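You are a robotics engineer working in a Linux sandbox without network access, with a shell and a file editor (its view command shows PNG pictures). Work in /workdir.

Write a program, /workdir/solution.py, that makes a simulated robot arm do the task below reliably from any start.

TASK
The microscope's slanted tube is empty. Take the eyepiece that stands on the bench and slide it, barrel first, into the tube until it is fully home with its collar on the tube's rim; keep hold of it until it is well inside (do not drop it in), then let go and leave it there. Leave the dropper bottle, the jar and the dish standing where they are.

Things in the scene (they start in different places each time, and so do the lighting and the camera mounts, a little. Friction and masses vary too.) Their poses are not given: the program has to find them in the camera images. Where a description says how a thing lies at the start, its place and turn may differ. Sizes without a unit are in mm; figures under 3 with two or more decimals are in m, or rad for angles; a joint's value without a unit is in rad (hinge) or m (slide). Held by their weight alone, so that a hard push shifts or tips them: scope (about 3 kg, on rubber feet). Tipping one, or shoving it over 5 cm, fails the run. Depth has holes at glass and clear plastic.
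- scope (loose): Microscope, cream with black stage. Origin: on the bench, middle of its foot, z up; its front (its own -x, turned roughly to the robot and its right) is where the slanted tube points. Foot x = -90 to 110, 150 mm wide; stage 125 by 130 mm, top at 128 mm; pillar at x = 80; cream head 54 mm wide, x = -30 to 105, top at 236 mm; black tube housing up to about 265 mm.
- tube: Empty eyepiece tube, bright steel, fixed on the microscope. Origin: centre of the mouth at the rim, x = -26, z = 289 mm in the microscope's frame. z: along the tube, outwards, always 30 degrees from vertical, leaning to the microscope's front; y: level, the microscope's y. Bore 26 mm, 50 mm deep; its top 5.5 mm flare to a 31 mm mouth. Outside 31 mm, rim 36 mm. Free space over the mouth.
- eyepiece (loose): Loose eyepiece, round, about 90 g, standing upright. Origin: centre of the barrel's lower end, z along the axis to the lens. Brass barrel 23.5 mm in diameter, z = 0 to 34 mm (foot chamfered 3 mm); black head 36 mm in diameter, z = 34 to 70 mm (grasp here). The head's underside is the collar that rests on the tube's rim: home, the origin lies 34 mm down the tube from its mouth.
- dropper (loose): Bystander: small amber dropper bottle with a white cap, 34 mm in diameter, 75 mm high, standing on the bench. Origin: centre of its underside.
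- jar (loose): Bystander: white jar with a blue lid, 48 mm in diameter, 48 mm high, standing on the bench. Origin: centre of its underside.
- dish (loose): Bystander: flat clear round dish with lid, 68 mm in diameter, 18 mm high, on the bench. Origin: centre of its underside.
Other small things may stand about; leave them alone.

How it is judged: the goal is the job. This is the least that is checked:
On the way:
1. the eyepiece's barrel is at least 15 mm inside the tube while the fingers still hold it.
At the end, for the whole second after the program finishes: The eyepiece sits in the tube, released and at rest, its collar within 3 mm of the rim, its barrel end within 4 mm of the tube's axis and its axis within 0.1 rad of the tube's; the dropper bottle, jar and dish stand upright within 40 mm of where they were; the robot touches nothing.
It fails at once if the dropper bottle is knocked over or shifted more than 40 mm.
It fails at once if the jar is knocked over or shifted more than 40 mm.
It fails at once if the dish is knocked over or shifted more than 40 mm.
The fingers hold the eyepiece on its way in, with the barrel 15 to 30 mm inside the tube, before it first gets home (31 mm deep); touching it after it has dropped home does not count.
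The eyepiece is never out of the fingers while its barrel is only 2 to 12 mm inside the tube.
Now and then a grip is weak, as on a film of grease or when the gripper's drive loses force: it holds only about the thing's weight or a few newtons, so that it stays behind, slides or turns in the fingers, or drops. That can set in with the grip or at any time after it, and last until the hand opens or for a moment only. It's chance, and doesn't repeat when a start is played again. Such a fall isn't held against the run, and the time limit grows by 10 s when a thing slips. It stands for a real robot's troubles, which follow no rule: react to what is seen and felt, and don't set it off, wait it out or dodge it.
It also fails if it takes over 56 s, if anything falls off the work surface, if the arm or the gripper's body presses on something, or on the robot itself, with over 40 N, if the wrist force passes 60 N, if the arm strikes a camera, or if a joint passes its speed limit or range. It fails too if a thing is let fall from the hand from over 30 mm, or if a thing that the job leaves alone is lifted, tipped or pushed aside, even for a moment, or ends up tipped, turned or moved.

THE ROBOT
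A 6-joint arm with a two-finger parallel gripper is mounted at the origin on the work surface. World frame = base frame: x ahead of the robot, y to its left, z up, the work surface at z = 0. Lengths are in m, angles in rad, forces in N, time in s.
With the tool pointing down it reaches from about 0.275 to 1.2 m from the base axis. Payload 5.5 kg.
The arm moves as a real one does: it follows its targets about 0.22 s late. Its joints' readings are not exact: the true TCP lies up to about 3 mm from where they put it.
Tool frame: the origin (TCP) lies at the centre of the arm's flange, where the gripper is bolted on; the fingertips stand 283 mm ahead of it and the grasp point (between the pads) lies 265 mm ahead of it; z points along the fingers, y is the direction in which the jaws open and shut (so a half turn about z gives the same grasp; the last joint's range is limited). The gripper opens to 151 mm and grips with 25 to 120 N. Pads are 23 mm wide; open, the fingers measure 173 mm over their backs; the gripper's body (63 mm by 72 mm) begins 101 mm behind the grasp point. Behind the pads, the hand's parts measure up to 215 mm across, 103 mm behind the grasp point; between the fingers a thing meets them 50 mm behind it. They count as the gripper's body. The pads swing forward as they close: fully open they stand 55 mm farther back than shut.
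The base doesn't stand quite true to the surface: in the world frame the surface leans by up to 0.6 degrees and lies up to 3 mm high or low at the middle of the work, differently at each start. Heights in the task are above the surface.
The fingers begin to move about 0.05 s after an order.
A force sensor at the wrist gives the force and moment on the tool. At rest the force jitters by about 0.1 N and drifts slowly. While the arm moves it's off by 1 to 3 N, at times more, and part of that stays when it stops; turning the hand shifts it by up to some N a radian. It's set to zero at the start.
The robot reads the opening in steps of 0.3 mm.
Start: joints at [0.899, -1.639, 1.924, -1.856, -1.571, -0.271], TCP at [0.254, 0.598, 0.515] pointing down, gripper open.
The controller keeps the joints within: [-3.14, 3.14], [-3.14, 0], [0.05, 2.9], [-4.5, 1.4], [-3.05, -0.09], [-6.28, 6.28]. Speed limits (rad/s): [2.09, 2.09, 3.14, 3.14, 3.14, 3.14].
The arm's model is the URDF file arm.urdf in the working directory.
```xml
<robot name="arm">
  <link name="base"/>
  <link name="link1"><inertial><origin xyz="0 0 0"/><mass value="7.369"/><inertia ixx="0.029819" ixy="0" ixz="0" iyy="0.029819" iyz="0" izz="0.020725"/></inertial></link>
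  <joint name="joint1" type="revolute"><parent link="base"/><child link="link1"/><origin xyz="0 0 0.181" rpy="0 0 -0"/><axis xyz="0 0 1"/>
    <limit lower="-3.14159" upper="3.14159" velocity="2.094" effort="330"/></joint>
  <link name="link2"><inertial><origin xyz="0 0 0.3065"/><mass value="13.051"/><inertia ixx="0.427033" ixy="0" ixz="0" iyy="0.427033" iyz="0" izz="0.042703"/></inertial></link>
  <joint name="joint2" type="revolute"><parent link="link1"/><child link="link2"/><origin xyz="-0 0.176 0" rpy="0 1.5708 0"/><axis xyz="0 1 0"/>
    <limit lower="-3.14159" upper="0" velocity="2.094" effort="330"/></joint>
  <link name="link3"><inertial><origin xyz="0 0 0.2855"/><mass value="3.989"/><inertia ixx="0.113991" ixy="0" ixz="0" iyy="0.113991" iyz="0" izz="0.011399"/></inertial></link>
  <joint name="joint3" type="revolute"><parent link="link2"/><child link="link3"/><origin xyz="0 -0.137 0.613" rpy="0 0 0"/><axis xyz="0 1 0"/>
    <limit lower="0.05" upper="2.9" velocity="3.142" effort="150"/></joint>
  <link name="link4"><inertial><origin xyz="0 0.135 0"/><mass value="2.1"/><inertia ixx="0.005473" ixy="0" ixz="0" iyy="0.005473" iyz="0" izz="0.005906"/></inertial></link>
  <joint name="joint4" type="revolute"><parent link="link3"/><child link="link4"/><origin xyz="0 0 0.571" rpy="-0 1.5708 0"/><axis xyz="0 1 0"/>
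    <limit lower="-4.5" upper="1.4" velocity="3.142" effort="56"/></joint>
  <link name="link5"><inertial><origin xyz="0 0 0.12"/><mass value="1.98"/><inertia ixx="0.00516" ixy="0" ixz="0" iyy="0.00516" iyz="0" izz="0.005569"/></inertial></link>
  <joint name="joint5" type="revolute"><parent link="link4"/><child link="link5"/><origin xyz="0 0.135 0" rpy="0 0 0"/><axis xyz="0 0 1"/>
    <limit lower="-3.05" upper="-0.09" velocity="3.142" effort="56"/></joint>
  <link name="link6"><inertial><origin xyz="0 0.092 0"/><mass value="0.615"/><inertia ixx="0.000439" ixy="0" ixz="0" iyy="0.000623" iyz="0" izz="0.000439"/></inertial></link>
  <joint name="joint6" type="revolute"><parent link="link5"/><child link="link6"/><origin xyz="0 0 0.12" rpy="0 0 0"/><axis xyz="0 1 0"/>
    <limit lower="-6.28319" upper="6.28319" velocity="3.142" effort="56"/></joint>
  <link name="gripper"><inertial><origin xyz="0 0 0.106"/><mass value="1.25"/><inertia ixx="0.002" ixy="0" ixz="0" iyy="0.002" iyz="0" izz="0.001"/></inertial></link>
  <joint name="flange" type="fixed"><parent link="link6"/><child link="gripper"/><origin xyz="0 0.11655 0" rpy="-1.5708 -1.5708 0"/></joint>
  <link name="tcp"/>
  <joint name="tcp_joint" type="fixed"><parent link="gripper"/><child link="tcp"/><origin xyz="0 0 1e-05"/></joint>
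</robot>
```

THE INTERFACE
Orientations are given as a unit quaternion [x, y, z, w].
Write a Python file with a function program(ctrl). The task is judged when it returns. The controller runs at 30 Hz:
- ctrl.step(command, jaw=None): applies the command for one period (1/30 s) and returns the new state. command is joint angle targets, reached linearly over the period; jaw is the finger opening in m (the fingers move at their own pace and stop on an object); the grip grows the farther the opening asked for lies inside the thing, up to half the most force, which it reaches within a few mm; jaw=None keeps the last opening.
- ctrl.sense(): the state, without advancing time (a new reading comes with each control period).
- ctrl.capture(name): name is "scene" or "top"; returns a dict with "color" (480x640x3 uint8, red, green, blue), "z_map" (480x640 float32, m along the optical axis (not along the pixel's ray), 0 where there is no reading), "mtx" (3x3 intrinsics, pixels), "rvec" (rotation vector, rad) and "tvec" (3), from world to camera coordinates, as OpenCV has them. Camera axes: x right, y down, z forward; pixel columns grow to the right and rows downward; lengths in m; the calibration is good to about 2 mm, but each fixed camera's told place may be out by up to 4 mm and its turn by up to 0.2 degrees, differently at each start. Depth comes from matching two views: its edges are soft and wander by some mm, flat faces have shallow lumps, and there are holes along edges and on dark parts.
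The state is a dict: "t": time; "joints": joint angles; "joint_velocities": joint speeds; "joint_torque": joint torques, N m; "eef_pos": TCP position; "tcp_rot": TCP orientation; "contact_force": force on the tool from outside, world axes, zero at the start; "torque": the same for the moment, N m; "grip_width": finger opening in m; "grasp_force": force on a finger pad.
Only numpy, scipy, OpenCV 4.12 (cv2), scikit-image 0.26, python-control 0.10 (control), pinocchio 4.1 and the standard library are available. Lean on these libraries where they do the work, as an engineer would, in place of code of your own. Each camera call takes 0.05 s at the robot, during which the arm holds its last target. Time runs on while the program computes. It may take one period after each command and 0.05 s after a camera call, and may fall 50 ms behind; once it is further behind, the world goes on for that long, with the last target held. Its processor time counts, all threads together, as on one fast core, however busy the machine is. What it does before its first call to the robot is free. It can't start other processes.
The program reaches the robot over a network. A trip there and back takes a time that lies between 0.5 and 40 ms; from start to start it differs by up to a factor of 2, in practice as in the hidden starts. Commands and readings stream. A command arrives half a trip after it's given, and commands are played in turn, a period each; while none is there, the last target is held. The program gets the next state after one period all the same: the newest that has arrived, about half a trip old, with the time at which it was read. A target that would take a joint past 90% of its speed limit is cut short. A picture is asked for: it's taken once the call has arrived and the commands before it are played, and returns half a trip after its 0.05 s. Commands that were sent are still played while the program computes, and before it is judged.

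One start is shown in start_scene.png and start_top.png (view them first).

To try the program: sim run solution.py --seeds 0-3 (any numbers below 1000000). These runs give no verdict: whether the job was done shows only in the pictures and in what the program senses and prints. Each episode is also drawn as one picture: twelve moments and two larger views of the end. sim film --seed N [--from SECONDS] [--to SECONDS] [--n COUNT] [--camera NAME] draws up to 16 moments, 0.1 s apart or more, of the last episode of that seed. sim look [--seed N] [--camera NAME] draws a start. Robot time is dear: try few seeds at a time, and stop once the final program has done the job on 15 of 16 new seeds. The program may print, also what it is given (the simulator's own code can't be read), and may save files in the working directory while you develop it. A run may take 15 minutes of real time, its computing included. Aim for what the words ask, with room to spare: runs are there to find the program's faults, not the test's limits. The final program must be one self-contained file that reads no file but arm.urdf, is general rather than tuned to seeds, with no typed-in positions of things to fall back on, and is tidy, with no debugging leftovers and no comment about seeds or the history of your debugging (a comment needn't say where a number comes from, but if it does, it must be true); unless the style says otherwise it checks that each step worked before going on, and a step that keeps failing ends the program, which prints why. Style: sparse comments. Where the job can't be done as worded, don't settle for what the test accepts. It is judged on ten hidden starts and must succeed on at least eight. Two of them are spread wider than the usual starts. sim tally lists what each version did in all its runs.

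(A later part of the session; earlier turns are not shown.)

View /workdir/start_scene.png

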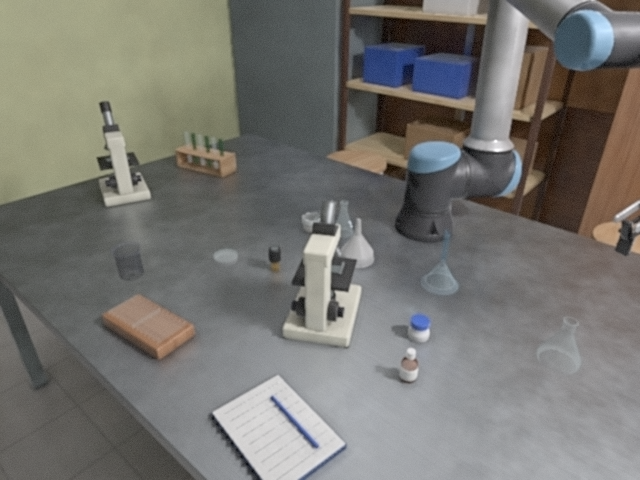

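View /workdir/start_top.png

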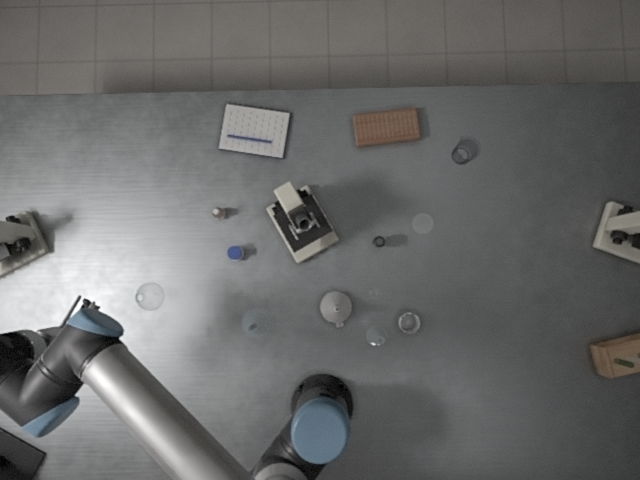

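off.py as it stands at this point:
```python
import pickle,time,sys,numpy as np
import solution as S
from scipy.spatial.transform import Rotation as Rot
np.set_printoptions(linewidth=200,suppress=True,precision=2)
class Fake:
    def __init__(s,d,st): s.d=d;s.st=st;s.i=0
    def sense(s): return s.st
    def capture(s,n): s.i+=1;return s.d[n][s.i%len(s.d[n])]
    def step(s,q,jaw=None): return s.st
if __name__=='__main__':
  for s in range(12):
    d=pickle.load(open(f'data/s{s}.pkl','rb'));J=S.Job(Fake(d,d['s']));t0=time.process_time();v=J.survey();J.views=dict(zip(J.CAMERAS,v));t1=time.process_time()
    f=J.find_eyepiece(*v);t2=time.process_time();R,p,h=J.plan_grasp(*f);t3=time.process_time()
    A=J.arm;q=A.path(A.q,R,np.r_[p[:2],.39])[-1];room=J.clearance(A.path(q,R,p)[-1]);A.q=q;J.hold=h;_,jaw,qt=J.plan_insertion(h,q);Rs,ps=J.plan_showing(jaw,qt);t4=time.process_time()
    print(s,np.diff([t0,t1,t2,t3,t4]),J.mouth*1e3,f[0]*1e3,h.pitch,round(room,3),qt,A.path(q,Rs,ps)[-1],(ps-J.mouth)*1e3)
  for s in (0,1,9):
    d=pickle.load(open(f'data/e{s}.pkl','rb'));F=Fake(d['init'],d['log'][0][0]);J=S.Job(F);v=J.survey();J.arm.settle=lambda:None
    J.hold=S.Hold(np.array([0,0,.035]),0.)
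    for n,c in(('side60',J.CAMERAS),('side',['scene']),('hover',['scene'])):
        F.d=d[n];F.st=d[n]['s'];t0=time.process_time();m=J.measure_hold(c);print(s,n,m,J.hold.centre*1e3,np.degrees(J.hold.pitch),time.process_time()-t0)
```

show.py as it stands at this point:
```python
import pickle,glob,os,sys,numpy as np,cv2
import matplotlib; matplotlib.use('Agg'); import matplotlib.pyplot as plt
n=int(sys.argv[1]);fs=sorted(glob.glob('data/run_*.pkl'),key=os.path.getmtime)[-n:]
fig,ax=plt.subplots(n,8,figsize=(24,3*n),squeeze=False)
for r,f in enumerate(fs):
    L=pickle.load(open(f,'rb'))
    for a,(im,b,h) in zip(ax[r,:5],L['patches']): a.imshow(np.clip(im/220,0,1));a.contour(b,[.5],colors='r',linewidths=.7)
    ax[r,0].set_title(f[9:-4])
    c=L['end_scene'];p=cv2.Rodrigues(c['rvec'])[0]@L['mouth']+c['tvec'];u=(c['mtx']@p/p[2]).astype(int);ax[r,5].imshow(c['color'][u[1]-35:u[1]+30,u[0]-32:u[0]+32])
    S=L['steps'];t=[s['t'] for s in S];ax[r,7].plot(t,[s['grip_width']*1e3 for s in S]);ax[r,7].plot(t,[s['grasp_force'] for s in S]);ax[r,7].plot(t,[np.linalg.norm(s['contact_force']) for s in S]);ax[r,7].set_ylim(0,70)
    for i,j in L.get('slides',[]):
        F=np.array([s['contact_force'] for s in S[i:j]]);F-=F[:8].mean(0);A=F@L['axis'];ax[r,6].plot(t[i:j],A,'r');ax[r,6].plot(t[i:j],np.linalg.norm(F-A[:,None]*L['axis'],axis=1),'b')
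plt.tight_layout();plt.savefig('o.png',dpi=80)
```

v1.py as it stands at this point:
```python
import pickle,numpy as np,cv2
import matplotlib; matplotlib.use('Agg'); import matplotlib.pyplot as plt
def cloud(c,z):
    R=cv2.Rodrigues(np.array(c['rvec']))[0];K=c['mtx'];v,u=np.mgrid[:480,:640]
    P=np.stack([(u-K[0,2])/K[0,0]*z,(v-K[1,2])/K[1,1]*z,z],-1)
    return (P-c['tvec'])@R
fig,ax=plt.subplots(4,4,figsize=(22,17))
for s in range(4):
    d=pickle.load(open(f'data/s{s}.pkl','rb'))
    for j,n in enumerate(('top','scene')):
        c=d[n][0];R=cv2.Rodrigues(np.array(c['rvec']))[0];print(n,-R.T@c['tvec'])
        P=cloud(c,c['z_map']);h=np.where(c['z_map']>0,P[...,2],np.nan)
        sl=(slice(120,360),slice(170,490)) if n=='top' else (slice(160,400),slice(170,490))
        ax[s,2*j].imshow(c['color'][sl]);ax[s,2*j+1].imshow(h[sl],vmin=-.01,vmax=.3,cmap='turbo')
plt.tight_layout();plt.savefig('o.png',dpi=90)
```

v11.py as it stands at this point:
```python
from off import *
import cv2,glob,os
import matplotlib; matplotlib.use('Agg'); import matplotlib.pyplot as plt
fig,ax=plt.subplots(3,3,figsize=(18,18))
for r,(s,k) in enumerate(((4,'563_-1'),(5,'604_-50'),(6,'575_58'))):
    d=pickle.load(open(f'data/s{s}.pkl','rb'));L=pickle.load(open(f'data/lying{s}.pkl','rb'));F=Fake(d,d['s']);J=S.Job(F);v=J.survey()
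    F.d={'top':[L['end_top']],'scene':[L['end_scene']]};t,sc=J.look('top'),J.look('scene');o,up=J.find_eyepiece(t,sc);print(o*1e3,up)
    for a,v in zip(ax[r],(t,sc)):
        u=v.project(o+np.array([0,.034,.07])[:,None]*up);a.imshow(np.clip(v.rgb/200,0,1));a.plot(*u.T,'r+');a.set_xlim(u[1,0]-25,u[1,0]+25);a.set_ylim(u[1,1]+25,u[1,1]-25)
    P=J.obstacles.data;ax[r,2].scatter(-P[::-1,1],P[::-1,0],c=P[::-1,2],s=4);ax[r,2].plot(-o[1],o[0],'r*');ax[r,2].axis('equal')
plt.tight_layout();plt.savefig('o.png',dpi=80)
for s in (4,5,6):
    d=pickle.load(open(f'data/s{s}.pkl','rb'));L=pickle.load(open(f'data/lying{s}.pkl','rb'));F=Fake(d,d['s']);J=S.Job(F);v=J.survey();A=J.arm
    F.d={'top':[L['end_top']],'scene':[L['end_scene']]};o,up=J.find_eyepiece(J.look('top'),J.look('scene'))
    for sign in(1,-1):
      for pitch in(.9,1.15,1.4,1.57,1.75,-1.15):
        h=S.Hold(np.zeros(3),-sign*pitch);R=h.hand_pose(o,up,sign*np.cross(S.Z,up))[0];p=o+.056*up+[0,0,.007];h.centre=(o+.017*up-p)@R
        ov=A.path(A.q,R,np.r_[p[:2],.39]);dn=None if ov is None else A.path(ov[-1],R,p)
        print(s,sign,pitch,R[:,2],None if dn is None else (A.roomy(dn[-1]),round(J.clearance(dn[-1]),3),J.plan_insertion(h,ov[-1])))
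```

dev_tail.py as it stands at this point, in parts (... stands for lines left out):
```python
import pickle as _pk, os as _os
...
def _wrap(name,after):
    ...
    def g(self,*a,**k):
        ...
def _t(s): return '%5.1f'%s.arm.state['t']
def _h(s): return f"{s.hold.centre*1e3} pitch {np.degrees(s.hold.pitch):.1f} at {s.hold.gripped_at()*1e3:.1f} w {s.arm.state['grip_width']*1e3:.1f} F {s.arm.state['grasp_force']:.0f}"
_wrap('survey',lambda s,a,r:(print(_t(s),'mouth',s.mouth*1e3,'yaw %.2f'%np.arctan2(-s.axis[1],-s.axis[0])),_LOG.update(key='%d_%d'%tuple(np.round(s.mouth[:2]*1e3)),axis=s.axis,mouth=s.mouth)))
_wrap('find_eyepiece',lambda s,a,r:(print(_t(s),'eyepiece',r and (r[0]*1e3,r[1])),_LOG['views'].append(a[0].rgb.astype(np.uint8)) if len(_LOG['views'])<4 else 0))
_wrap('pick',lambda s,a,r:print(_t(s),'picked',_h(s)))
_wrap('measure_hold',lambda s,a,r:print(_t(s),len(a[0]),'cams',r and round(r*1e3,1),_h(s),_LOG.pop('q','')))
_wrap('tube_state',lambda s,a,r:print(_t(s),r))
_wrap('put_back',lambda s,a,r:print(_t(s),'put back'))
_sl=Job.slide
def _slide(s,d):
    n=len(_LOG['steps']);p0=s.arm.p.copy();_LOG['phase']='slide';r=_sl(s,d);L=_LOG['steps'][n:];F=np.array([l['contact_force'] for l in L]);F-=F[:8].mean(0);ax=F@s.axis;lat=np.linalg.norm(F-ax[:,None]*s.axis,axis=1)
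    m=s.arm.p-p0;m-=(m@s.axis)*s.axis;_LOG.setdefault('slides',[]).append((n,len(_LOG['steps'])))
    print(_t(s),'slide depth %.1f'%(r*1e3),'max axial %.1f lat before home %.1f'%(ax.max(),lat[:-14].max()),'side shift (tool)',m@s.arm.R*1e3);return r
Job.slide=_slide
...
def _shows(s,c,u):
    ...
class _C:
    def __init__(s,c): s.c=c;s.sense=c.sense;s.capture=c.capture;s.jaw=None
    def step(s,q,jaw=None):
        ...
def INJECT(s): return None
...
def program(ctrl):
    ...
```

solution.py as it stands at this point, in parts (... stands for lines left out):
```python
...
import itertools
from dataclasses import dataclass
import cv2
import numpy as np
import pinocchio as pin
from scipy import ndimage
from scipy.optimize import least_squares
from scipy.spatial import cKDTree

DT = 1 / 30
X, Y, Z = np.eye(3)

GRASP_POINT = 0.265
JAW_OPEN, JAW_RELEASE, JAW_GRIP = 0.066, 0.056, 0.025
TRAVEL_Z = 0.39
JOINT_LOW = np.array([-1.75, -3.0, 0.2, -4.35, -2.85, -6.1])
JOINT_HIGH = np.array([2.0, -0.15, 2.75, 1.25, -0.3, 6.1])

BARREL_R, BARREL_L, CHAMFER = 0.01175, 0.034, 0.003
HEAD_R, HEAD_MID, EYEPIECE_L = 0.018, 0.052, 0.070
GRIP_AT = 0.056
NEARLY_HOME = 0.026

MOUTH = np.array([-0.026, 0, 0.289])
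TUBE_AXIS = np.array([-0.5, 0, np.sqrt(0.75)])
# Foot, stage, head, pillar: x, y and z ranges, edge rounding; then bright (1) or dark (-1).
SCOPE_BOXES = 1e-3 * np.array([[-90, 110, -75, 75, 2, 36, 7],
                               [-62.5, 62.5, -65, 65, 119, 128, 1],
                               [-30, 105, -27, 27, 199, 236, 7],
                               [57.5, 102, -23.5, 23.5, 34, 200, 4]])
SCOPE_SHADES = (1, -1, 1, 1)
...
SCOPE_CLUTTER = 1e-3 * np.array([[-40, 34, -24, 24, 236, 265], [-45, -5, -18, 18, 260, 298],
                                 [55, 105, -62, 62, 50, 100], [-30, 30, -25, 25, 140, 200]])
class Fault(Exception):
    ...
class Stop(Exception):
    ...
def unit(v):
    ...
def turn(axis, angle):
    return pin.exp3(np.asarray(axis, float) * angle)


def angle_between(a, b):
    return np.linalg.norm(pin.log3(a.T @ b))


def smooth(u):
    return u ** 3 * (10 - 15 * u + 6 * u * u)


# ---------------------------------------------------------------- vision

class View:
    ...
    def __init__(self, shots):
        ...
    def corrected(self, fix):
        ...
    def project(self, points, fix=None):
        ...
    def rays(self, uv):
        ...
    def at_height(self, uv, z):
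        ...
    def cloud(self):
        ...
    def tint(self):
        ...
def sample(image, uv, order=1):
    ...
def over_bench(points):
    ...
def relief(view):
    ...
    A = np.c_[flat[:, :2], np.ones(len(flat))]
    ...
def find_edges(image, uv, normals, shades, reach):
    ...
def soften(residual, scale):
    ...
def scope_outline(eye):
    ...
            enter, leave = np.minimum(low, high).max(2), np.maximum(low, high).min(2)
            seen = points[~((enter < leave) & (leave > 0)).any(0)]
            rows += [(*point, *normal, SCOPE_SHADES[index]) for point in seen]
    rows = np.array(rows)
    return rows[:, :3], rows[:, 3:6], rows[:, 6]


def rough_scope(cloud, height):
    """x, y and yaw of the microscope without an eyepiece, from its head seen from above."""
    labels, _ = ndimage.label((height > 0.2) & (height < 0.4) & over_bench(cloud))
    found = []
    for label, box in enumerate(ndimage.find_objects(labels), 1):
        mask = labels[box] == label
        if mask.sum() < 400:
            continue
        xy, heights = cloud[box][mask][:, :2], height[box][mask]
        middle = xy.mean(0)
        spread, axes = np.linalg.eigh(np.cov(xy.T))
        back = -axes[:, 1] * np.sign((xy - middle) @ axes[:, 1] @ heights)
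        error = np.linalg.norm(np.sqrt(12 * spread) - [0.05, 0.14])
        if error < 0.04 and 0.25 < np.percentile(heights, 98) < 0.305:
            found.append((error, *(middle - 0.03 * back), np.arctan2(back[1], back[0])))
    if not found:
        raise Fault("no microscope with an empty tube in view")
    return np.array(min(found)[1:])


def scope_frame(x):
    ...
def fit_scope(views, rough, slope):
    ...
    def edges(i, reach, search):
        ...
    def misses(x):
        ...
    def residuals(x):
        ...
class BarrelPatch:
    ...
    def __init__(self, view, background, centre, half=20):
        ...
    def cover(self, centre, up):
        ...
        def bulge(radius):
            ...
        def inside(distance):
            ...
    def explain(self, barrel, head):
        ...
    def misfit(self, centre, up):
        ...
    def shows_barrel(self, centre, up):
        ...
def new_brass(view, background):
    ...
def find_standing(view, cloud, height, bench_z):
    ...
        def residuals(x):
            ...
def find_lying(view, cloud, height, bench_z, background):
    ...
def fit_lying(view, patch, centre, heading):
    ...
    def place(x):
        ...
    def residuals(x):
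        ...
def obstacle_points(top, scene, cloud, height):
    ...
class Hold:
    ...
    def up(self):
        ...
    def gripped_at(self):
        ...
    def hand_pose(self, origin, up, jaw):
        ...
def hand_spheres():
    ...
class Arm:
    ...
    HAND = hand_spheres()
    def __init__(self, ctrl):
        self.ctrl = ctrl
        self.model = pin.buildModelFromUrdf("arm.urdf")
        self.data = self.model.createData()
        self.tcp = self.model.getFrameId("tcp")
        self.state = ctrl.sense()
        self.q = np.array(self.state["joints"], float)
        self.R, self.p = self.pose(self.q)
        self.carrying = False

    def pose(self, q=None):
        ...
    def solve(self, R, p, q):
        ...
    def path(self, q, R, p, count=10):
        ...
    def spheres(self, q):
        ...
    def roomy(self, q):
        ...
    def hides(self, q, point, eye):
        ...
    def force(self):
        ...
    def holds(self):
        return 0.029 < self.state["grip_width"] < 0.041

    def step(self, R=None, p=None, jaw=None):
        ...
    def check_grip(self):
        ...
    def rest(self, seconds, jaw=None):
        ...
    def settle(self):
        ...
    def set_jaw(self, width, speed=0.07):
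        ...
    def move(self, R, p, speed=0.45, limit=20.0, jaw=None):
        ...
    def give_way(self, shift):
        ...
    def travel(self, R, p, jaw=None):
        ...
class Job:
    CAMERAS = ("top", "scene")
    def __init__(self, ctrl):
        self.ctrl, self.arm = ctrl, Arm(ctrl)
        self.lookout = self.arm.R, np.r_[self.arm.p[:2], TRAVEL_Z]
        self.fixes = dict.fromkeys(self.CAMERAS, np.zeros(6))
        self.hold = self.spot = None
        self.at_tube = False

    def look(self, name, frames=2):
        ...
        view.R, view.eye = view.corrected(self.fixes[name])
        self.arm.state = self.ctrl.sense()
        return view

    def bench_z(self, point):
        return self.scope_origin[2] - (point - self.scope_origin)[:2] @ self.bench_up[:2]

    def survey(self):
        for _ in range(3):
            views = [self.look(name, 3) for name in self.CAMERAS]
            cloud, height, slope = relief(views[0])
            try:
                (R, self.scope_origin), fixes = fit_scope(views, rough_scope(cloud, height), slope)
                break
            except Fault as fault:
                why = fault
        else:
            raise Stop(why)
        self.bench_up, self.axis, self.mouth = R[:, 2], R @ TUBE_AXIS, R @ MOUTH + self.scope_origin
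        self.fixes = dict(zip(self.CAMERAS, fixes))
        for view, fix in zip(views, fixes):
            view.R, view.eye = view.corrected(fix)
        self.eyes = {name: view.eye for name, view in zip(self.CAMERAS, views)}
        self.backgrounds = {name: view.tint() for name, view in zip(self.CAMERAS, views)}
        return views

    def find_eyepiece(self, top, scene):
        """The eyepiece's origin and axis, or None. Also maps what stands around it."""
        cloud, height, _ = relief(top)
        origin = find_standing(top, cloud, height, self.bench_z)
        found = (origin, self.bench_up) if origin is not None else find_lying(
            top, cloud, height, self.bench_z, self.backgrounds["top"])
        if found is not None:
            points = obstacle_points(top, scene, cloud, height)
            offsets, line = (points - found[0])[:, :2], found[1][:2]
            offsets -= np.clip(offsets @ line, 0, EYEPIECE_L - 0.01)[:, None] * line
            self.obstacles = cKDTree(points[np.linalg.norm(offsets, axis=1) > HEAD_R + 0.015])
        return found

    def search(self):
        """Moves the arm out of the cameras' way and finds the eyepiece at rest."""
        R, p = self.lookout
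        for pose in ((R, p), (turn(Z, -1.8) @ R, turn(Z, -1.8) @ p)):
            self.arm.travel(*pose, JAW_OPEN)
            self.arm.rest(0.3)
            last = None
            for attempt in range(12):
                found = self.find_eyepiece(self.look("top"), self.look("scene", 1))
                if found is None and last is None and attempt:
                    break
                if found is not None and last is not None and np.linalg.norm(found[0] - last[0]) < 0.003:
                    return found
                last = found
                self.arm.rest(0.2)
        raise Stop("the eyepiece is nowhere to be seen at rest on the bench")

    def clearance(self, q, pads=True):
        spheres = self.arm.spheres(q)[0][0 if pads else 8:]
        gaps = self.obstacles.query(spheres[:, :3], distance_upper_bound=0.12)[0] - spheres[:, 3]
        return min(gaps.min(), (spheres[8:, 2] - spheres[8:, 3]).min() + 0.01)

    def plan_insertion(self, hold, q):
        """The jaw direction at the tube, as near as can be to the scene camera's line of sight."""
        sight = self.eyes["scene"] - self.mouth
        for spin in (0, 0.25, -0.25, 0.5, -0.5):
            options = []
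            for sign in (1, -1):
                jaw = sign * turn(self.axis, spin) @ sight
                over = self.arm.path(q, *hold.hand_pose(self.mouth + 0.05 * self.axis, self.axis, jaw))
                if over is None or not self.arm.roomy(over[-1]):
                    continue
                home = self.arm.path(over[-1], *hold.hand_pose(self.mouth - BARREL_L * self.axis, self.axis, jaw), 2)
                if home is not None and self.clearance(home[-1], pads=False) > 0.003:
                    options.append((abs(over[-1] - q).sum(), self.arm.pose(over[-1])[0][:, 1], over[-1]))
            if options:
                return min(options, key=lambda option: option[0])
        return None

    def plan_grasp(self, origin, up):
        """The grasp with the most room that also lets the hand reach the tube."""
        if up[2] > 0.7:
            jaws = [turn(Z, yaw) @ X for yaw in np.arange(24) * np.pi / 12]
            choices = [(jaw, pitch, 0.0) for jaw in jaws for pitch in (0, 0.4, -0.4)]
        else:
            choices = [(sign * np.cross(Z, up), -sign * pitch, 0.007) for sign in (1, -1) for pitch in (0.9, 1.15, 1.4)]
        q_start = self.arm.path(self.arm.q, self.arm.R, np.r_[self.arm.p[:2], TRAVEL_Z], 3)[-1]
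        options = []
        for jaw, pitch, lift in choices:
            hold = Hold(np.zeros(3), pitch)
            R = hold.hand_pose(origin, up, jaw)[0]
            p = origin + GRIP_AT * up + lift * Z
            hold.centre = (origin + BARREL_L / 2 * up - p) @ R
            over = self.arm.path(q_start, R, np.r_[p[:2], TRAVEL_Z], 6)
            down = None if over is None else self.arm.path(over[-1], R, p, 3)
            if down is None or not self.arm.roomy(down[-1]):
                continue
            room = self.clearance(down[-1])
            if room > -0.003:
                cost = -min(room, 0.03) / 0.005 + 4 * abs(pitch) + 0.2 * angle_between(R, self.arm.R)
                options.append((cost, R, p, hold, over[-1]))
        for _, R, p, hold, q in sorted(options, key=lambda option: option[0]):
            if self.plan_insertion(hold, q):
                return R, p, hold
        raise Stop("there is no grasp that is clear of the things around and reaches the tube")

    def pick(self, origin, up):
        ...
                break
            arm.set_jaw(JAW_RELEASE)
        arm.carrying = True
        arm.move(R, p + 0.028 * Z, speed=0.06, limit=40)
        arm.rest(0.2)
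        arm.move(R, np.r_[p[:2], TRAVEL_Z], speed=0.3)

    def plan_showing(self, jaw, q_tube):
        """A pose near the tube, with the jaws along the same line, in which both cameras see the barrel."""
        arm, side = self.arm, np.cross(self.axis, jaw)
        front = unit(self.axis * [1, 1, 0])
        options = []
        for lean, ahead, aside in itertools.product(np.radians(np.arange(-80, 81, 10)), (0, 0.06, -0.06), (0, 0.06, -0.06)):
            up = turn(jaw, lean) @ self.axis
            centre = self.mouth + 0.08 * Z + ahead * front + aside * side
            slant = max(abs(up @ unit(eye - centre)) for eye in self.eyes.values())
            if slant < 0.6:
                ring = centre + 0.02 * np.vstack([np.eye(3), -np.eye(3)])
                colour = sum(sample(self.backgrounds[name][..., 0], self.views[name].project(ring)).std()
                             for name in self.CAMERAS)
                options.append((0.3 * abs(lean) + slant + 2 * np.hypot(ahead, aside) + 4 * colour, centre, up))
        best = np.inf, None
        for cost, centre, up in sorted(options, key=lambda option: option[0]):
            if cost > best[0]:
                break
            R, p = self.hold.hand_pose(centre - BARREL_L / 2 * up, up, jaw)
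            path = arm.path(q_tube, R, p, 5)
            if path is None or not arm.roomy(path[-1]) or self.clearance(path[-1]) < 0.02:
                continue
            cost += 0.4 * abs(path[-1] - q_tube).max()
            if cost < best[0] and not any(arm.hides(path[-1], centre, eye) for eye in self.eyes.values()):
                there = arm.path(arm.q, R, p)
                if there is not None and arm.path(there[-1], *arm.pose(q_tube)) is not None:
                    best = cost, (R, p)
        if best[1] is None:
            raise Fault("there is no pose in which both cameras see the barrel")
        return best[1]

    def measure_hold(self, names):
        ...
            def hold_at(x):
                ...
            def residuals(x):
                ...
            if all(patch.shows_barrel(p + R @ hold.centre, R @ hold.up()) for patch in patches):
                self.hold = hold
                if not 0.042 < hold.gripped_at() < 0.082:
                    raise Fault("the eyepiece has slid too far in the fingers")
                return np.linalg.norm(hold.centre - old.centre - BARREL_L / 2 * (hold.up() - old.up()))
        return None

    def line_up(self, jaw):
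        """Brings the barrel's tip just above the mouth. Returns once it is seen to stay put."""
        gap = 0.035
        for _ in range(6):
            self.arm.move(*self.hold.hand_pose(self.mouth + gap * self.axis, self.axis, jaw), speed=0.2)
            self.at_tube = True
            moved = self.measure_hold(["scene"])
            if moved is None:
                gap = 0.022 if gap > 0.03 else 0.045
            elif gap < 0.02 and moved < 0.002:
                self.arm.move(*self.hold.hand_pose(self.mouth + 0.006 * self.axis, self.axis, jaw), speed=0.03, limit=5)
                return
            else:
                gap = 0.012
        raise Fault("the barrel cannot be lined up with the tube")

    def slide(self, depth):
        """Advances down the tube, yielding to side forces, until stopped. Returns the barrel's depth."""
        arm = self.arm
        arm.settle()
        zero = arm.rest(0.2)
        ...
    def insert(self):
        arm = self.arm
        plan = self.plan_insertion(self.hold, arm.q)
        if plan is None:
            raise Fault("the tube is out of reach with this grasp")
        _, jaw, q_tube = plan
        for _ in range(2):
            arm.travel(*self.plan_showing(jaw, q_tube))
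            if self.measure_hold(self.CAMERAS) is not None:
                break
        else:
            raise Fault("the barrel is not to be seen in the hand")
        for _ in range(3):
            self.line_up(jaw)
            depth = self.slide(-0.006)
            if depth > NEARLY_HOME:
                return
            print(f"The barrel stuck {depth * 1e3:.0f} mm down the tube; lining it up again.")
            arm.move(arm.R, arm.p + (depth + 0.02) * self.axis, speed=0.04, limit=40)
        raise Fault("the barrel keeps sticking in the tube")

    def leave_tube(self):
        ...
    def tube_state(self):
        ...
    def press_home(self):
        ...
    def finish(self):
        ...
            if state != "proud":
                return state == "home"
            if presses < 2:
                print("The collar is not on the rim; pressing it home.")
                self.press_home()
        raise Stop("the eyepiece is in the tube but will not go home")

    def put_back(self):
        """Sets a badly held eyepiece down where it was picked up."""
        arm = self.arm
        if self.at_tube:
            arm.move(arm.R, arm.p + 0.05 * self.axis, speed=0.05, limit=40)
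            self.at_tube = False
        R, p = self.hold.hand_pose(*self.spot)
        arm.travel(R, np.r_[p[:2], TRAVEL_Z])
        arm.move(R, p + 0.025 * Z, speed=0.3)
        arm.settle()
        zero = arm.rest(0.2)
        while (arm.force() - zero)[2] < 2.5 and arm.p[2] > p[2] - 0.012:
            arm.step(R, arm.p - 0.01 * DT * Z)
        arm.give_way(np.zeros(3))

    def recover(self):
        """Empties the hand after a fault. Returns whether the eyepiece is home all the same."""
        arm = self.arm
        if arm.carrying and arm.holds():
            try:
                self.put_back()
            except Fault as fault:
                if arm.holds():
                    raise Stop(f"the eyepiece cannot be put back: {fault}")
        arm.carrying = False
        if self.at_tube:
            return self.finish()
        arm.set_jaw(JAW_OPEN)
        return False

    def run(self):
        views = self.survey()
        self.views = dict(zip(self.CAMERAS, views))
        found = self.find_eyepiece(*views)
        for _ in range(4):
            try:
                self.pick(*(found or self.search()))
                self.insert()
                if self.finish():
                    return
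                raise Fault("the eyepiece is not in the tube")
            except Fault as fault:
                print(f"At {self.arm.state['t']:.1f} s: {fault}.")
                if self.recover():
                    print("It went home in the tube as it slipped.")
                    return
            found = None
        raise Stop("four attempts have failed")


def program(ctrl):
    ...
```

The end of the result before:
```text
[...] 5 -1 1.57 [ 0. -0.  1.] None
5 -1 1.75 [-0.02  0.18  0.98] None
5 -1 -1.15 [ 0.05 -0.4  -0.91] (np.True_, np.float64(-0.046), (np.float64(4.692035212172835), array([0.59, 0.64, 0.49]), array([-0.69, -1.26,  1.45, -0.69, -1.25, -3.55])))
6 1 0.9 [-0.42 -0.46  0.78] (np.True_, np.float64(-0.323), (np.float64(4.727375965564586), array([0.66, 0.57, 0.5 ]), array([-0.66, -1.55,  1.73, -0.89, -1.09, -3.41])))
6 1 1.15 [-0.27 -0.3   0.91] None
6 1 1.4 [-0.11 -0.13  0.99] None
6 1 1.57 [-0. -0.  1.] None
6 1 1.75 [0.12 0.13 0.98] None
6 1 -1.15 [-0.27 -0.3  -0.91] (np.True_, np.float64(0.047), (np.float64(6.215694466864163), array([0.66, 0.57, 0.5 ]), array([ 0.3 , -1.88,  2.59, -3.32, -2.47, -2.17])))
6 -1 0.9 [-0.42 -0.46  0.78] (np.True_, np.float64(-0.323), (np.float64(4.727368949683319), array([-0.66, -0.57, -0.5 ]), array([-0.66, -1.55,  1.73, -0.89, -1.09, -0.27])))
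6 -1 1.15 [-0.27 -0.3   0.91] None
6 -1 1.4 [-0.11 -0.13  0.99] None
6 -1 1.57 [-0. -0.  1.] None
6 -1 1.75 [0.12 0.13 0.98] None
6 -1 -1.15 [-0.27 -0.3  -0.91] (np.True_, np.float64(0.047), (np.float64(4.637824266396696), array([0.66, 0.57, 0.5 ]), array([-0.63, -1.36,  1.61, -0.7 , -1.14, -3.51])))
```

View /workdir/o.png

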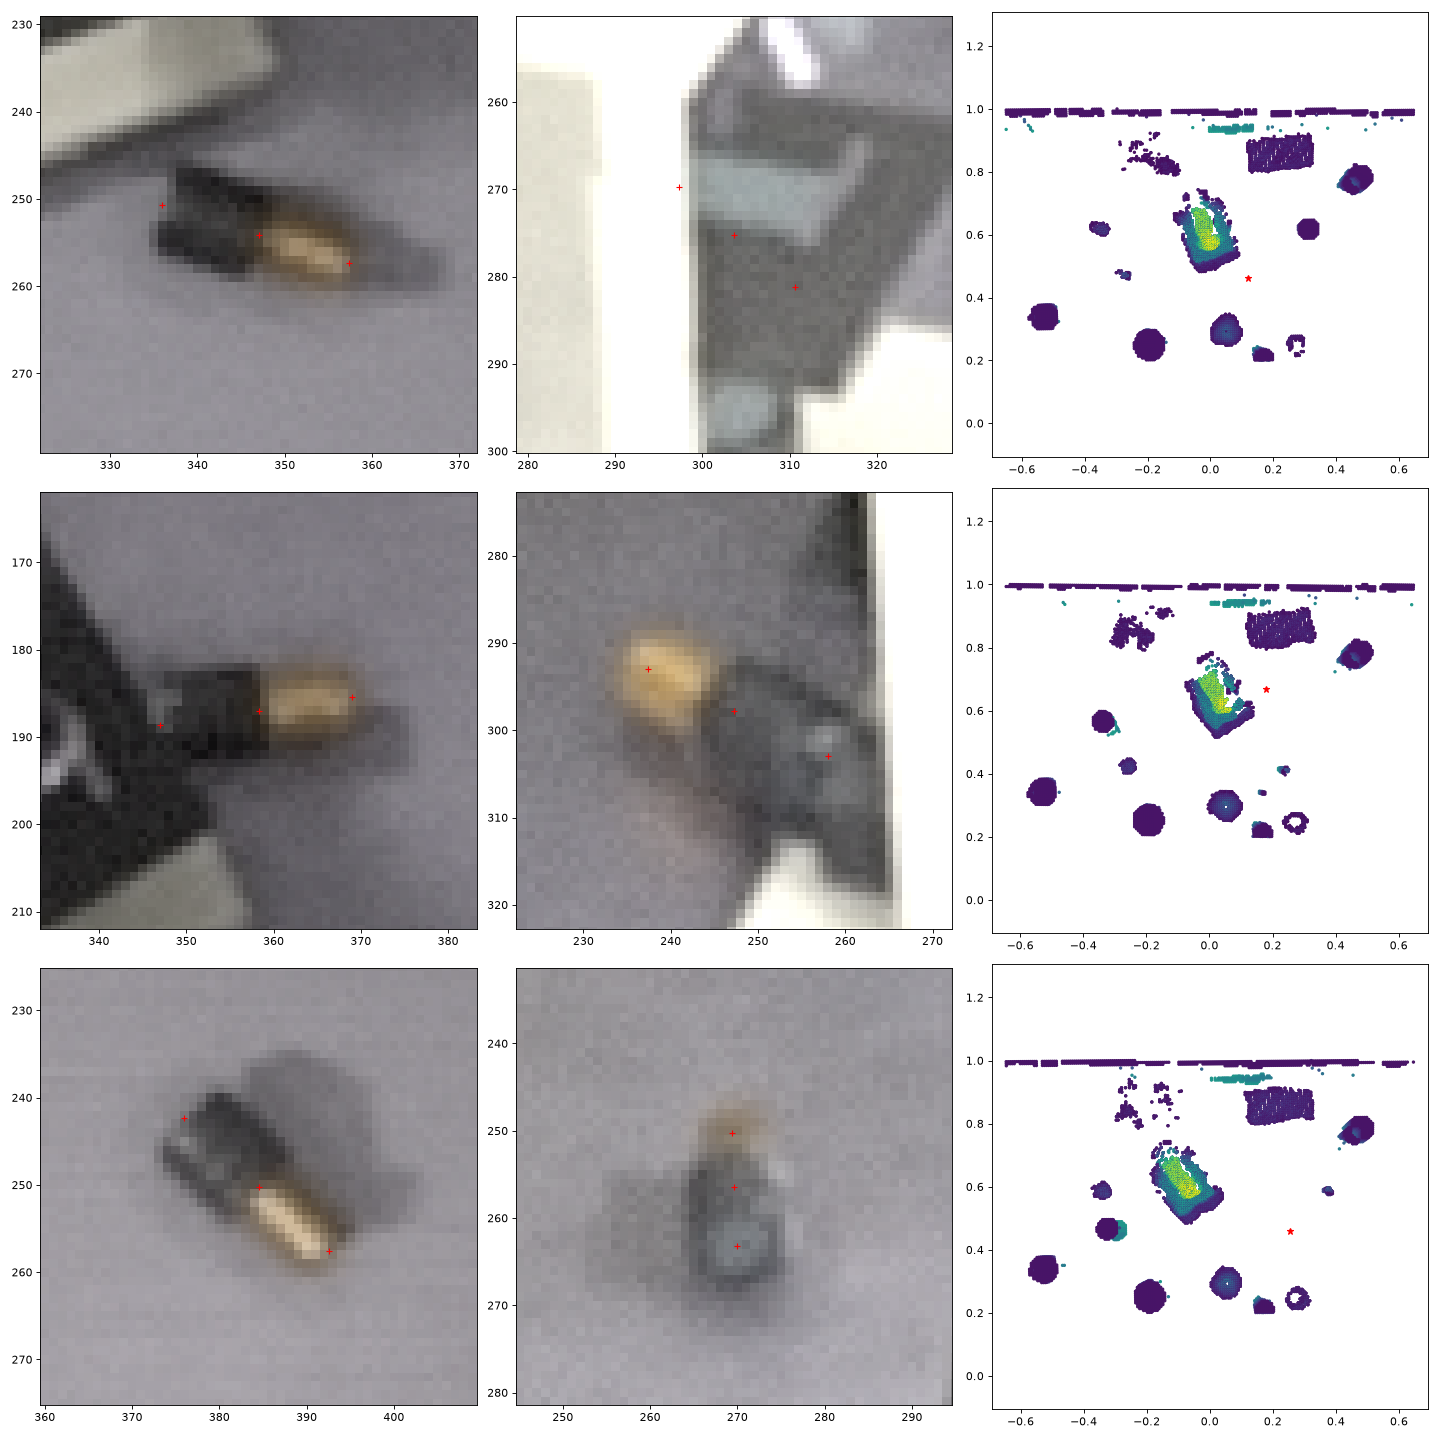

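```bash
cd /workdir; python - <<'E'
t=open('solution.py').read()
def rep(a,b):
    global t
    assert t.count(a)==1,(t.count(a),a)
    t=t.replace(a,b)
def between(a,b,new):
    global t
    i=t.index(a);j=t.index(b,i);t=t[:i]+new+t[j:]
rep("JAW_OPEN, JAW_RELEASE, JAW_GRIP = 0.066, 0.056, 0.025","JAW_OPEN, JAW_RELEASE, SQUEEZE = 0.066, 0.056, 0.011")
rep("""        self.carrying = False

    def pose""","""        self.carrying, self.diameter = False, 2 * HEAD_R

    def pose""")
rep("""return 0.029 < self.state["grip_width"] < 0.041""","""return -0.007 < self.state["grip_width"] - self.diameter < 0.005""")
rep("""        self.hold = self.spot = None
""","""        self.hold = self.spot = self.backgrounds = None
""")
between("    def survey(self):","    def find_eyepiece",'''    def survey(self):
        """Locates the tube and corrects the cameras. Returns their views."""
        self.fixes = dict.fromkeys(self.CAMERAS, np.zeros(6))
        for _ in range(3):
            views = [self.look(name, 3) for name in self.CAMERAS]
            cloud, height, slope = relief(views[0])
            try:
                (R, origin), fixes = fit_scope(views, rough_scope(cloud, height), slope)
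                break
            except Fault as fault:
                why = fault
        else:
            raise Stop(why)
        self.scope_R, self.scope_origin = R, origin
        self.axis, self.mouth = R @ TUBE_AXIS, R @ MOUTH + origin
        self.fixes, self.views = dict(zip(self.CAMERAS, fixes)), dict(zip(self.CAMERAS, views))
        for view, fix in zip(views, fixes):
            view.R, view.eye = view.corrected(fix)
        self.backgrounds = self.backgrounds or {name: view.tint() for name, view in self.views.items()}
        return views

''')
rep("""        self.fixes = dict.fromkeys(self.CAMERAS, np.zeros(6))
        self.hold""","        self.hold")
rep("(point - self.scope_origin)[:2] @ self.bench_up[:2]","(point - self.scope_origin)[:2] @ self.scope_R[:2, 2]")
between("    def find_eyepiece","    def clearance",'''    def find_eyepiece(self, top, scene):
        """The eyepiece's origin and axis, or None. Also maps what stands around it."""
        cloud, height, _ = relief(top)
        origin = find_standing(top, cloud, height, self.bench_z)
        if origin is not None:
            found = origin, self.scope_R[:, 2]
        else:
            found = find_lying(top, cloud, height, self.bench_z, self.backgrounds["top"])
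        if found is not None:
            points = obstacle_points(top, scene, cloud, height)
            offsets, line = (points - found[0])[:, :2], found[1][:2]
            offsets -= np.clip(offsets @ line, 0, EYEPIECE_L - 0.01)[:, None] * line
            local = (points - self.scope_origin) @ self.scope_R
            by_scope = (abs(local[:, 0] - 0.01) < 0.115) & (abs(local[:, 1]) < 0.09)
            others = points[(np.linalg.norm(offsets, axis=1) > HEAD_R + 0.015) & ~by_scope]
            self.obstacles = cKDTree(np.vstack([others, scope_points() @ self.scope_R.T + self.scope_origin]))
        return found

    def search(self):
        """Moves the arm out of the cameras' way and finds the eyepiece at rest."""
        R, p = self.lookout
        for side in (0, -1.8):
            self.arm.travel(turn(Z, side) @ R, turn(Z, side) @ p, JAW_OPEN)
            self.arm.rest(0.2)
            last = self.find_eyepiece(*(self.survey() if side == 0 else map(self.look, self.CAMERAS)))
            for _ in range(12):
                found = self.find_eyepiece(*map(self.look, self.CAMERAS))
                if found is None and last is None:
                    break
                if found and last and np.linalg.norm(found[0] - last[0]) < 0.002:
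                    return found
                last = found
        raise Stop("the eyepiece is nowhere to be seen at rest on the bench")

''')
rep("def rough_scope(",'''def scope_points():
    """Points on the microscope's parts, in its frame, and on walls from each down to the bench."""
    points = []
    for x0, x1, y0, y1, _, z1 in np.vstack([SCOPE_BOXES[:, :6], SCOPE_CLUTTER]):
        ticks = [np.linspace(a, b, int((b - a) / 0.007) + 2) for a, b in ((x0, x1), (y0, y1), (0, z1))]
        grid = np.stack(np.meshgrid(*ticks, indexing="ij"), -1)
        points += [face.reshape(-1, 3) for face in (grid[[0, -1]], grid[:, [0, -1]], grid[:, :, -1])]
    return np.vstack(points)


def rough_scope(''')
t=t.replace('self.eyes["scene"]','self.views["scene"].eye')
rep("slant = max(abs(up @ unit(eye - centre)) for eye in self.eyes.values())","slant = max(abs(up @ unit(eye - centre)) for eye in eyes)")
rep("for eye in self.eyes.values()):","for eye in eyes):")
rep("        front = unit(self.axis * [1, 1, 0])\n","        front, eyes = unit(self.axis * [1, 1, 0]), [view.eye for view in self.views.values()]\n")
between("    def plan_grasp","    def plan_showing",'''    def grasps(self, origin, up, choices):
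        """Those of the (jaw, pitch, place along the eyepiece) that have room, best first."""
        arm, options = self.arm, []
        q_start = arm.path(arm.q, arm.R, np.r_[arm.p[:2], TRAVEL_Z], 3)[-1]
        for jaw, pitch, place in choices:
            hold = Hold(np.zeros(3), pitch)
            R = hold.hand_pose(origin, up, jaw)[0]
            p = origin + place * up + (0 if standing(up) else 0.007) * Z
            hold.centre = (origin + BARREL_L / 2 * up - p) @ R
            over = arm.path(q_start, R, np.r_[p[:2], TRAVEL_Z], 6)
            down = None if over is None else arm.path(over[-1], R, p, 3)
            if down is not None and arm.roomy(down[-1]) and (room := self.clearance(down[-1])) > 0.002:
                cost = -min(room, 0.03) / 0.005 + 4 * abs(pitch) + 0.2 * angle_between(R, arm.R)
                options.append((cost, (R, p, hold), over[-1]))
        return [option[1:] for option in sorted(options, key=lambda option: option[0])]

    def plan_grasp(self, origin, up):
        """The best grasp with which the hand can also reach the tube, or None."""
        if standing(up):
            choices = [(turn(Z, yaw) @ X, pitch, GRIP_AT)
                       for yaw in np.arange(24) * np.pi / 12 for pitch in (0, 0.4, -0.4)]
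        else:
            choices = [(sign * np.cross(Z, up), sign * pitch, GRIP_AT)
                       for sign in (1, -1) for pitch in (0.9, 1.1, 1.3, 1.5)]
        return next((grasp for grasp, q in self.grasps(origin, up, choices) if self.plan_insertion(grasp[2], q)), None)

    def pick(self, R, p, hold):
        arm = self.arm
        self.hold = hold
        arm.diameter = 2 * (HEAD_R if hold.gripped_at() > BARREL_L else BARREL_R)
        arm.travel(R, np.r_[p[:2], TRAVEL_Z], JAW_OPEN)
        arm.move(R, p + 0.042 * Z)
        arm.rest(0.2)
        arm.move(R, p, speed=0.04, limit=6)
        arm.settle()
        self.spot = p + R @ (hold.centre - BARREL_L / 2 * hold.up()), R @ hold.up(), R[:, 1]
        for _ in range(3):
            arm.set_jaw(arm.diameter - SQUEEZE)
            if not arm.holds():
                raise Fault("the fingers did not close on the eyepiece")
            if arm.state["grasp_force"] > 25:
                break
            arm.set_jaw(JAW_RELEASE)
        else:
            raise Fault("the grip stays weak")
        arm.carrying = True
        arm.move(R, p + 0.028 * Z, speed=0.06, limit=40)
        arm.rest(0.2)
        arm.move(R, np.r_[p[:2], TRAVEL_Z], speed=0.3)

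    def move_clear(self, origin, up):
        """Takes a lying eyepiece out of a tight corner, by any grasp, and lays it in the open."""
        choices = [(sign * np.cross(Z, up), sign * pitch, place)
                   for sign in (1, -1) for pitch in np.arange(0.9, 2.35, 0.2) for place in (0.048, 0.016)]
        grasps = [] if standing(up) else self.grasps(origin, up, choices)
        if not grasps:
            raise Stop("there is no room to grasp the eyepiece where it is")
        (R, p, hold), q = grasps[0]
        places = np.array(list(itertools.product(np.arange(0.45, 0.7, 0.03), np.arange(-0.45, 0.46, 0.03), [HEAD_R])))
        room = np.minimum(self.obstacles.query(places)[0], 0.15)
        for place in places[np.argsort(0.1 * np.linalg.norm(places - p, axis=1) - room)[:30]]:
            place[2] += self.bench_z(place)
            spot = place - GRIP_AT * up, up, R[:, 1]
            down = self.arm.path(q, *hold.hand_pose(*spot))
            if down is not None and self.clearance(down[-1]) > 0.02 and self.plan_grasp(*spot[:2]):
                self.pick(R, p, hold)
                self.spot = spot
                self.set_down(0.008)
                self.arm.set_jaw(JAW_OPEN)
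                return spot[:2]
        raise Stop("there is no free place to lay the eyepiece")

''')
between("    def line_up","    def slide",'''    def line_up(self, jaw):
        """Brings the barrel's tip just above the mouth, looking again after any large correction."""
        gap = 0.022
        for _ in range(5):
            self.arm.move(*self.hold.hand_pose(self.mouth + gap * self.axis, self.axis, jaw), speed=0.2)
            self.at_tube = True
            moved = self.measure_hold(["scene"])
            if moved is None:
                gap = 0.035 if gap < 0.03 else 0.015
            elif moved < 0.007:
                self.arm.move(*self.hold.hand_pose(self.mouth + START_GAP * self.axis, self.axis, jaw),
                              speed=0.04, limit=5)
                return
        raise Fault("the barrel cannot be lined up with the tube")

''')
rep("NEARLY_HOME = 0.026","START_GAP, NEARLY_HOME = 0.006, 0.026")
rep("self.slide(-0.006)","self.slide(-START_GAP)")
between("    def put_back","    def recover",'''    def set_down(self, doubt):
        """Lowers the eyepiece onto its spot, feeling for the bench within the doubt in its height."""
        arm = self.arm
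        R, p = self.hold.hand_pose(*self.spot)
        arm.travel(R, np.r_[p[:2], TRAVEL_Z])
        arm.move(R, p + doubt * Z, speed=0.3)
        arm.settle()
        zero = arm.rest(0.2)
        while (arm.force() - zero)[2] < 2.5 and arm.p[2] > p[2] - 0.01:
            arm.step(R, arm.p - 0.008 * DT * Z)
        arm.give_way(np.zeros(3))
        arm.carrying = False

''')
rep("""                self.put_back()
""","""                if self.at_tube:
                    arm.move(arm.R, arm.p + 0.05 * self.axis, speed=0.05, limit=40)
                    self.at_tube = False
                self.set_down(0.022)
""")
rep("""        views = self.survey()
        self.views = dict(zip(self.CAMERAS, views))
        found = self.find_eyepiece(*views)
""","""        found = self.find_eyepiece(*self.survey())
""")
rep("""                self.pick(*(found or self.search()))
""","""                found = found or self.search()
                self.pick(*(self.plan_grasp(*found) or self.plan_grasp(*self.move_clear(*found))))
""")
rep("def smooth(u):","def standing(up):\n    return up[2] > 0.7\n\n\ndef smooth(u):")
open('solution.py','w').write(t)
E
sed -i "s/_wrap('put_back'/_wrap('set_down'/" dev_tail.py
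cat > v12.py <<'E'
from off import *
for s in (4,5,6):
    d=pickle.load(open(f'data/s{s}.pkl','rb'));L=pickle.load(open(f'data/lying{s}.pkl','rb'));F=Fake(d,d['s']);J=S.Job(F);v=J.survey();A=J.arm
    F.d={'top':[L['end_top']],'scene':[L['end_scene']]};t0=time.process_time();o,up=J.find_eyepiece(*J.survey());print(time.process_time()-t0)
    g=J.plan_grasp(o,up);print(s,g and g[2])
    for sign in(1,):
      for place in(.056,.048,.016):
       out=[]
       for pitch in np.arange(.9,2.35,.2):
        h=S.Hold(np.zeros(3),sign*pitch);R=h.hand_pose(o,up,sign*np.cross(S.Z,up))[0];p=o+place*up+[0,0,.007];h.centre=(o+.017*up-p)@R
        ov=A.path(A.q,R,np.r_[p[:2],.39]);dn=None if ov is None else A.path(ov[-1],R,p)
        out.append(None if dn is None else (int(A.roomy(dn[-1])),round(J.clearance(dn[-1])*1e3),int(bool(J.plan_insertion(h,ov[-1])))))
       print(out)
E
python v12.py; cat solution.py dev_tail.py inj_drop.py > dev.py; sim run dev.py --seeds 4-6; python show.py 3
```

View /workdir/o.png

```text
2.9103402760000003
4 None
[(1, -32, 1), (1, -21, 1), (1, -12, 1), (1, -3, 1), (1, -3, 1), (1, -3, 1), (1, -4, 1), (1, -4, 1)]
[(1, -27, 1), (1, -18, 1), (1, -10, 1), (1, 2, 1), (1, 2, 1), (1, 1, 1), (1, 1, 1), (1, 0, 1)]
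[(1, -11, 1), (1, -19, 1), (1, 6, 1), (1, 19, 1), (1, 21, 1), (1, 21, 1), (1, 20, 0), (1, 20, 0)]
2.4063196950000005
5 None
[(1, -46, 1), (1, -46, 1), (1, -40, 1), (1, -16, 1), (1, -7, 1), (1, -5, 1), (1, -5, 1), (1, -5, 0)]
[(1, -46, 1), (1, -44, 1), (1, -33, 1), (1, -8, 1), (1, -1, 1), (1, -1, 1), (1, -2, 1), (1, -3, 0)]
[(1, -45, 1), (1, -45, 1), (1, -14, 1), (1, 17, 1), (1, 28, 1), (1, 27, 1), (1, 27, 0), (1, 26, 0)]
1.9796918370000007
6 Hold(centre=array([-0.03,  0.  ,  0.02]), pitch=-1.1)
[(1, 14, 1), (1, 47, 1), (1, 50, 1), (1, 51, 1), (1, 51, 0), (1, 49, 0), (1, 46, 0), None]
[(1, 17, 1), (1, 47, 1), (1, 50, 1), (1, 51, 1), (1, 51, 0), (1, 49, 0), (1, 46, 0), None]
[(1, 33, 1), (1, 47, 1), (1, 50, 1), (1, 51, 1), (1, 51, 0), (1, 49, 0), None, None]
seed 4: ran (53.49 s, 1.11 s of it while the program computed)
  peaks (forces smoothed over 0.04 s; joint_speed as a share of its limit): {'wrist_N': 11.96, 'joint_speed': 0.57}
  printed:
      0.5 mouth [563.26  -0.75 289.14] yaw 0.37
      0.5 eyepiece (array([ 453.61, -166.34,    0.39]), array([ 0., -0.,  1.]))
     10.4 picked [-0.  0. 39.] pitch 0.0 at 56.0 w 33.4 F 61
    At 12.4 s: the eyepiece slipped out of the fingers.
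     18.5 mouth [563.03  -1.02 289.16] yaw 0.37
     18.5 eyepiece (array([ 463.06, -109.56,   18.31]), array([0.26, 0.96, 0.  ]))
     19.3 eyepiece (array([ 463.05, -109.6 ,   18.31]), array([0.27, 0.96, 0.  ]))
     27.8 picked [1.49 0.   6.91] pitch -85.9 at 16.0 w 19.7 F 60
     31.9 put back
     40.3 picked [-31.58   0.    23.93] pitch -63.0 at 56.0 w 32.6 F 61
     42.3 2 cams 2.9 [-30.67  -2.23  22.31] pitch -63.2 at 54.4 w 32.6 F 61  [0.39 0.00] [0.39 0.01] [0.39 0.02] [0.43 0.01]
     44.7 1 cams 4.2 [-32.91  -2.23  25.88] pitch -63.1 at 58.1 w 32.6 F 61  [0.41 0.01]
     49.9 slide depth 32.5 max axial 10.6 lat before home 0.5 side shift (tool) [ 0.02 -0.02  0.03]
     52.0 home
    The eyepiece is home in the tube.
seed 5: ran (21.27 s, 1.0 s of it while the program computed)
  peaks (forces smoothed over 0.04 s; joint_speed as a share of its limit): {'wrist_N': 11.18, 'joint_speed': 0.55}
  printed:
      0.5 mouth [604.33 -50.32 287.41] yaw 0.54
      0.5 eyepiece (array([ 676.96, -232.6 ,   -3.28]), array([ 0.  , -0.01,  1.  ]))
     11.3 picked [-0. -0. 39.] pitch 0.0 at 56.0 w 33.1 F 61
    At 12.6 s: the eyepiece slipped out of the fingers.
     19.0 mouth [604.4  -50.54 287.58] yaw 0.54
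     19.0 eyepiece (array([ 672.71, -136.61,   15.82]), array([-0.85,  0.53,  0.  ]))
     19.6 eyepiece (array([ 672.73, -136.52,   15.82]), array([-0.85,  0.52,  0.  ]))
    Stopped: there is no room to grasp the eyepiece where it is.
seed 6: ran (41.1 s, 0.92 s of it while the program computed)
  peaks (forces smoothed over 0.04 s; joint_speed as a share of its limit): {'wrist_N': 9.51, 'joint_speed': 0.57}
  printed:
      0.5 mouth [575.49  57.7  287.19] yaw 0.61
      0.5 eyepiece (array([ 428.01, -290.46,   -2.01]), array([ 0.01, -0.  ,  1.  ]))
     11.1 picked [ 0. -0. 39.] pitch 0.0 at 56.0 w 33.4 F 61
    At 12.9 s: the eyepiece slipped out of the fingers.
     19.1 mouth [575.83  58.49 287.37] yaw 0.61
     19.1 eyepiece (array([ 458.76, -252.45,   16.13]), array([0.68, 0.73, 0.  ]))
     19.8 eyepiece (array([ 458.64, -252.35,   16.13]), array([0.68, 0.73, 0.  ]))
     27.9 picked [-31.58   0.    23.93] pitch -63.0 at 56.0 w 32.9 F 61
     30.1 2 cams 2.2 [-32.63  -1.74  23.28] pitch -63.2 at 56.6 w 32.9 F 61  [0.29 0.00] [0.29 0.00] [0.29 0.03] [0.41 0.01]
     32.5 1 cams 2.8 [-35.28  -1.74  22.52] pitch -63.3 at 58.6 w 32.9 F 61  [0.40 0.01]
     37.5 slide depth 31.8 max axial 10.7 lat before home 0.5 side shift (tool) [ 0.02 -0.02  0.04]
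     39.6 home
    The eyepiece is home in the tube.
seed 4 drawn, picture: /workdir/pics/film_27_4.png
seed 5 drawn, picture: /workdir/pics/film_27_5.png
seed 6 drawn, picture: /workdir/pics/film_27_6.png
3 run
```

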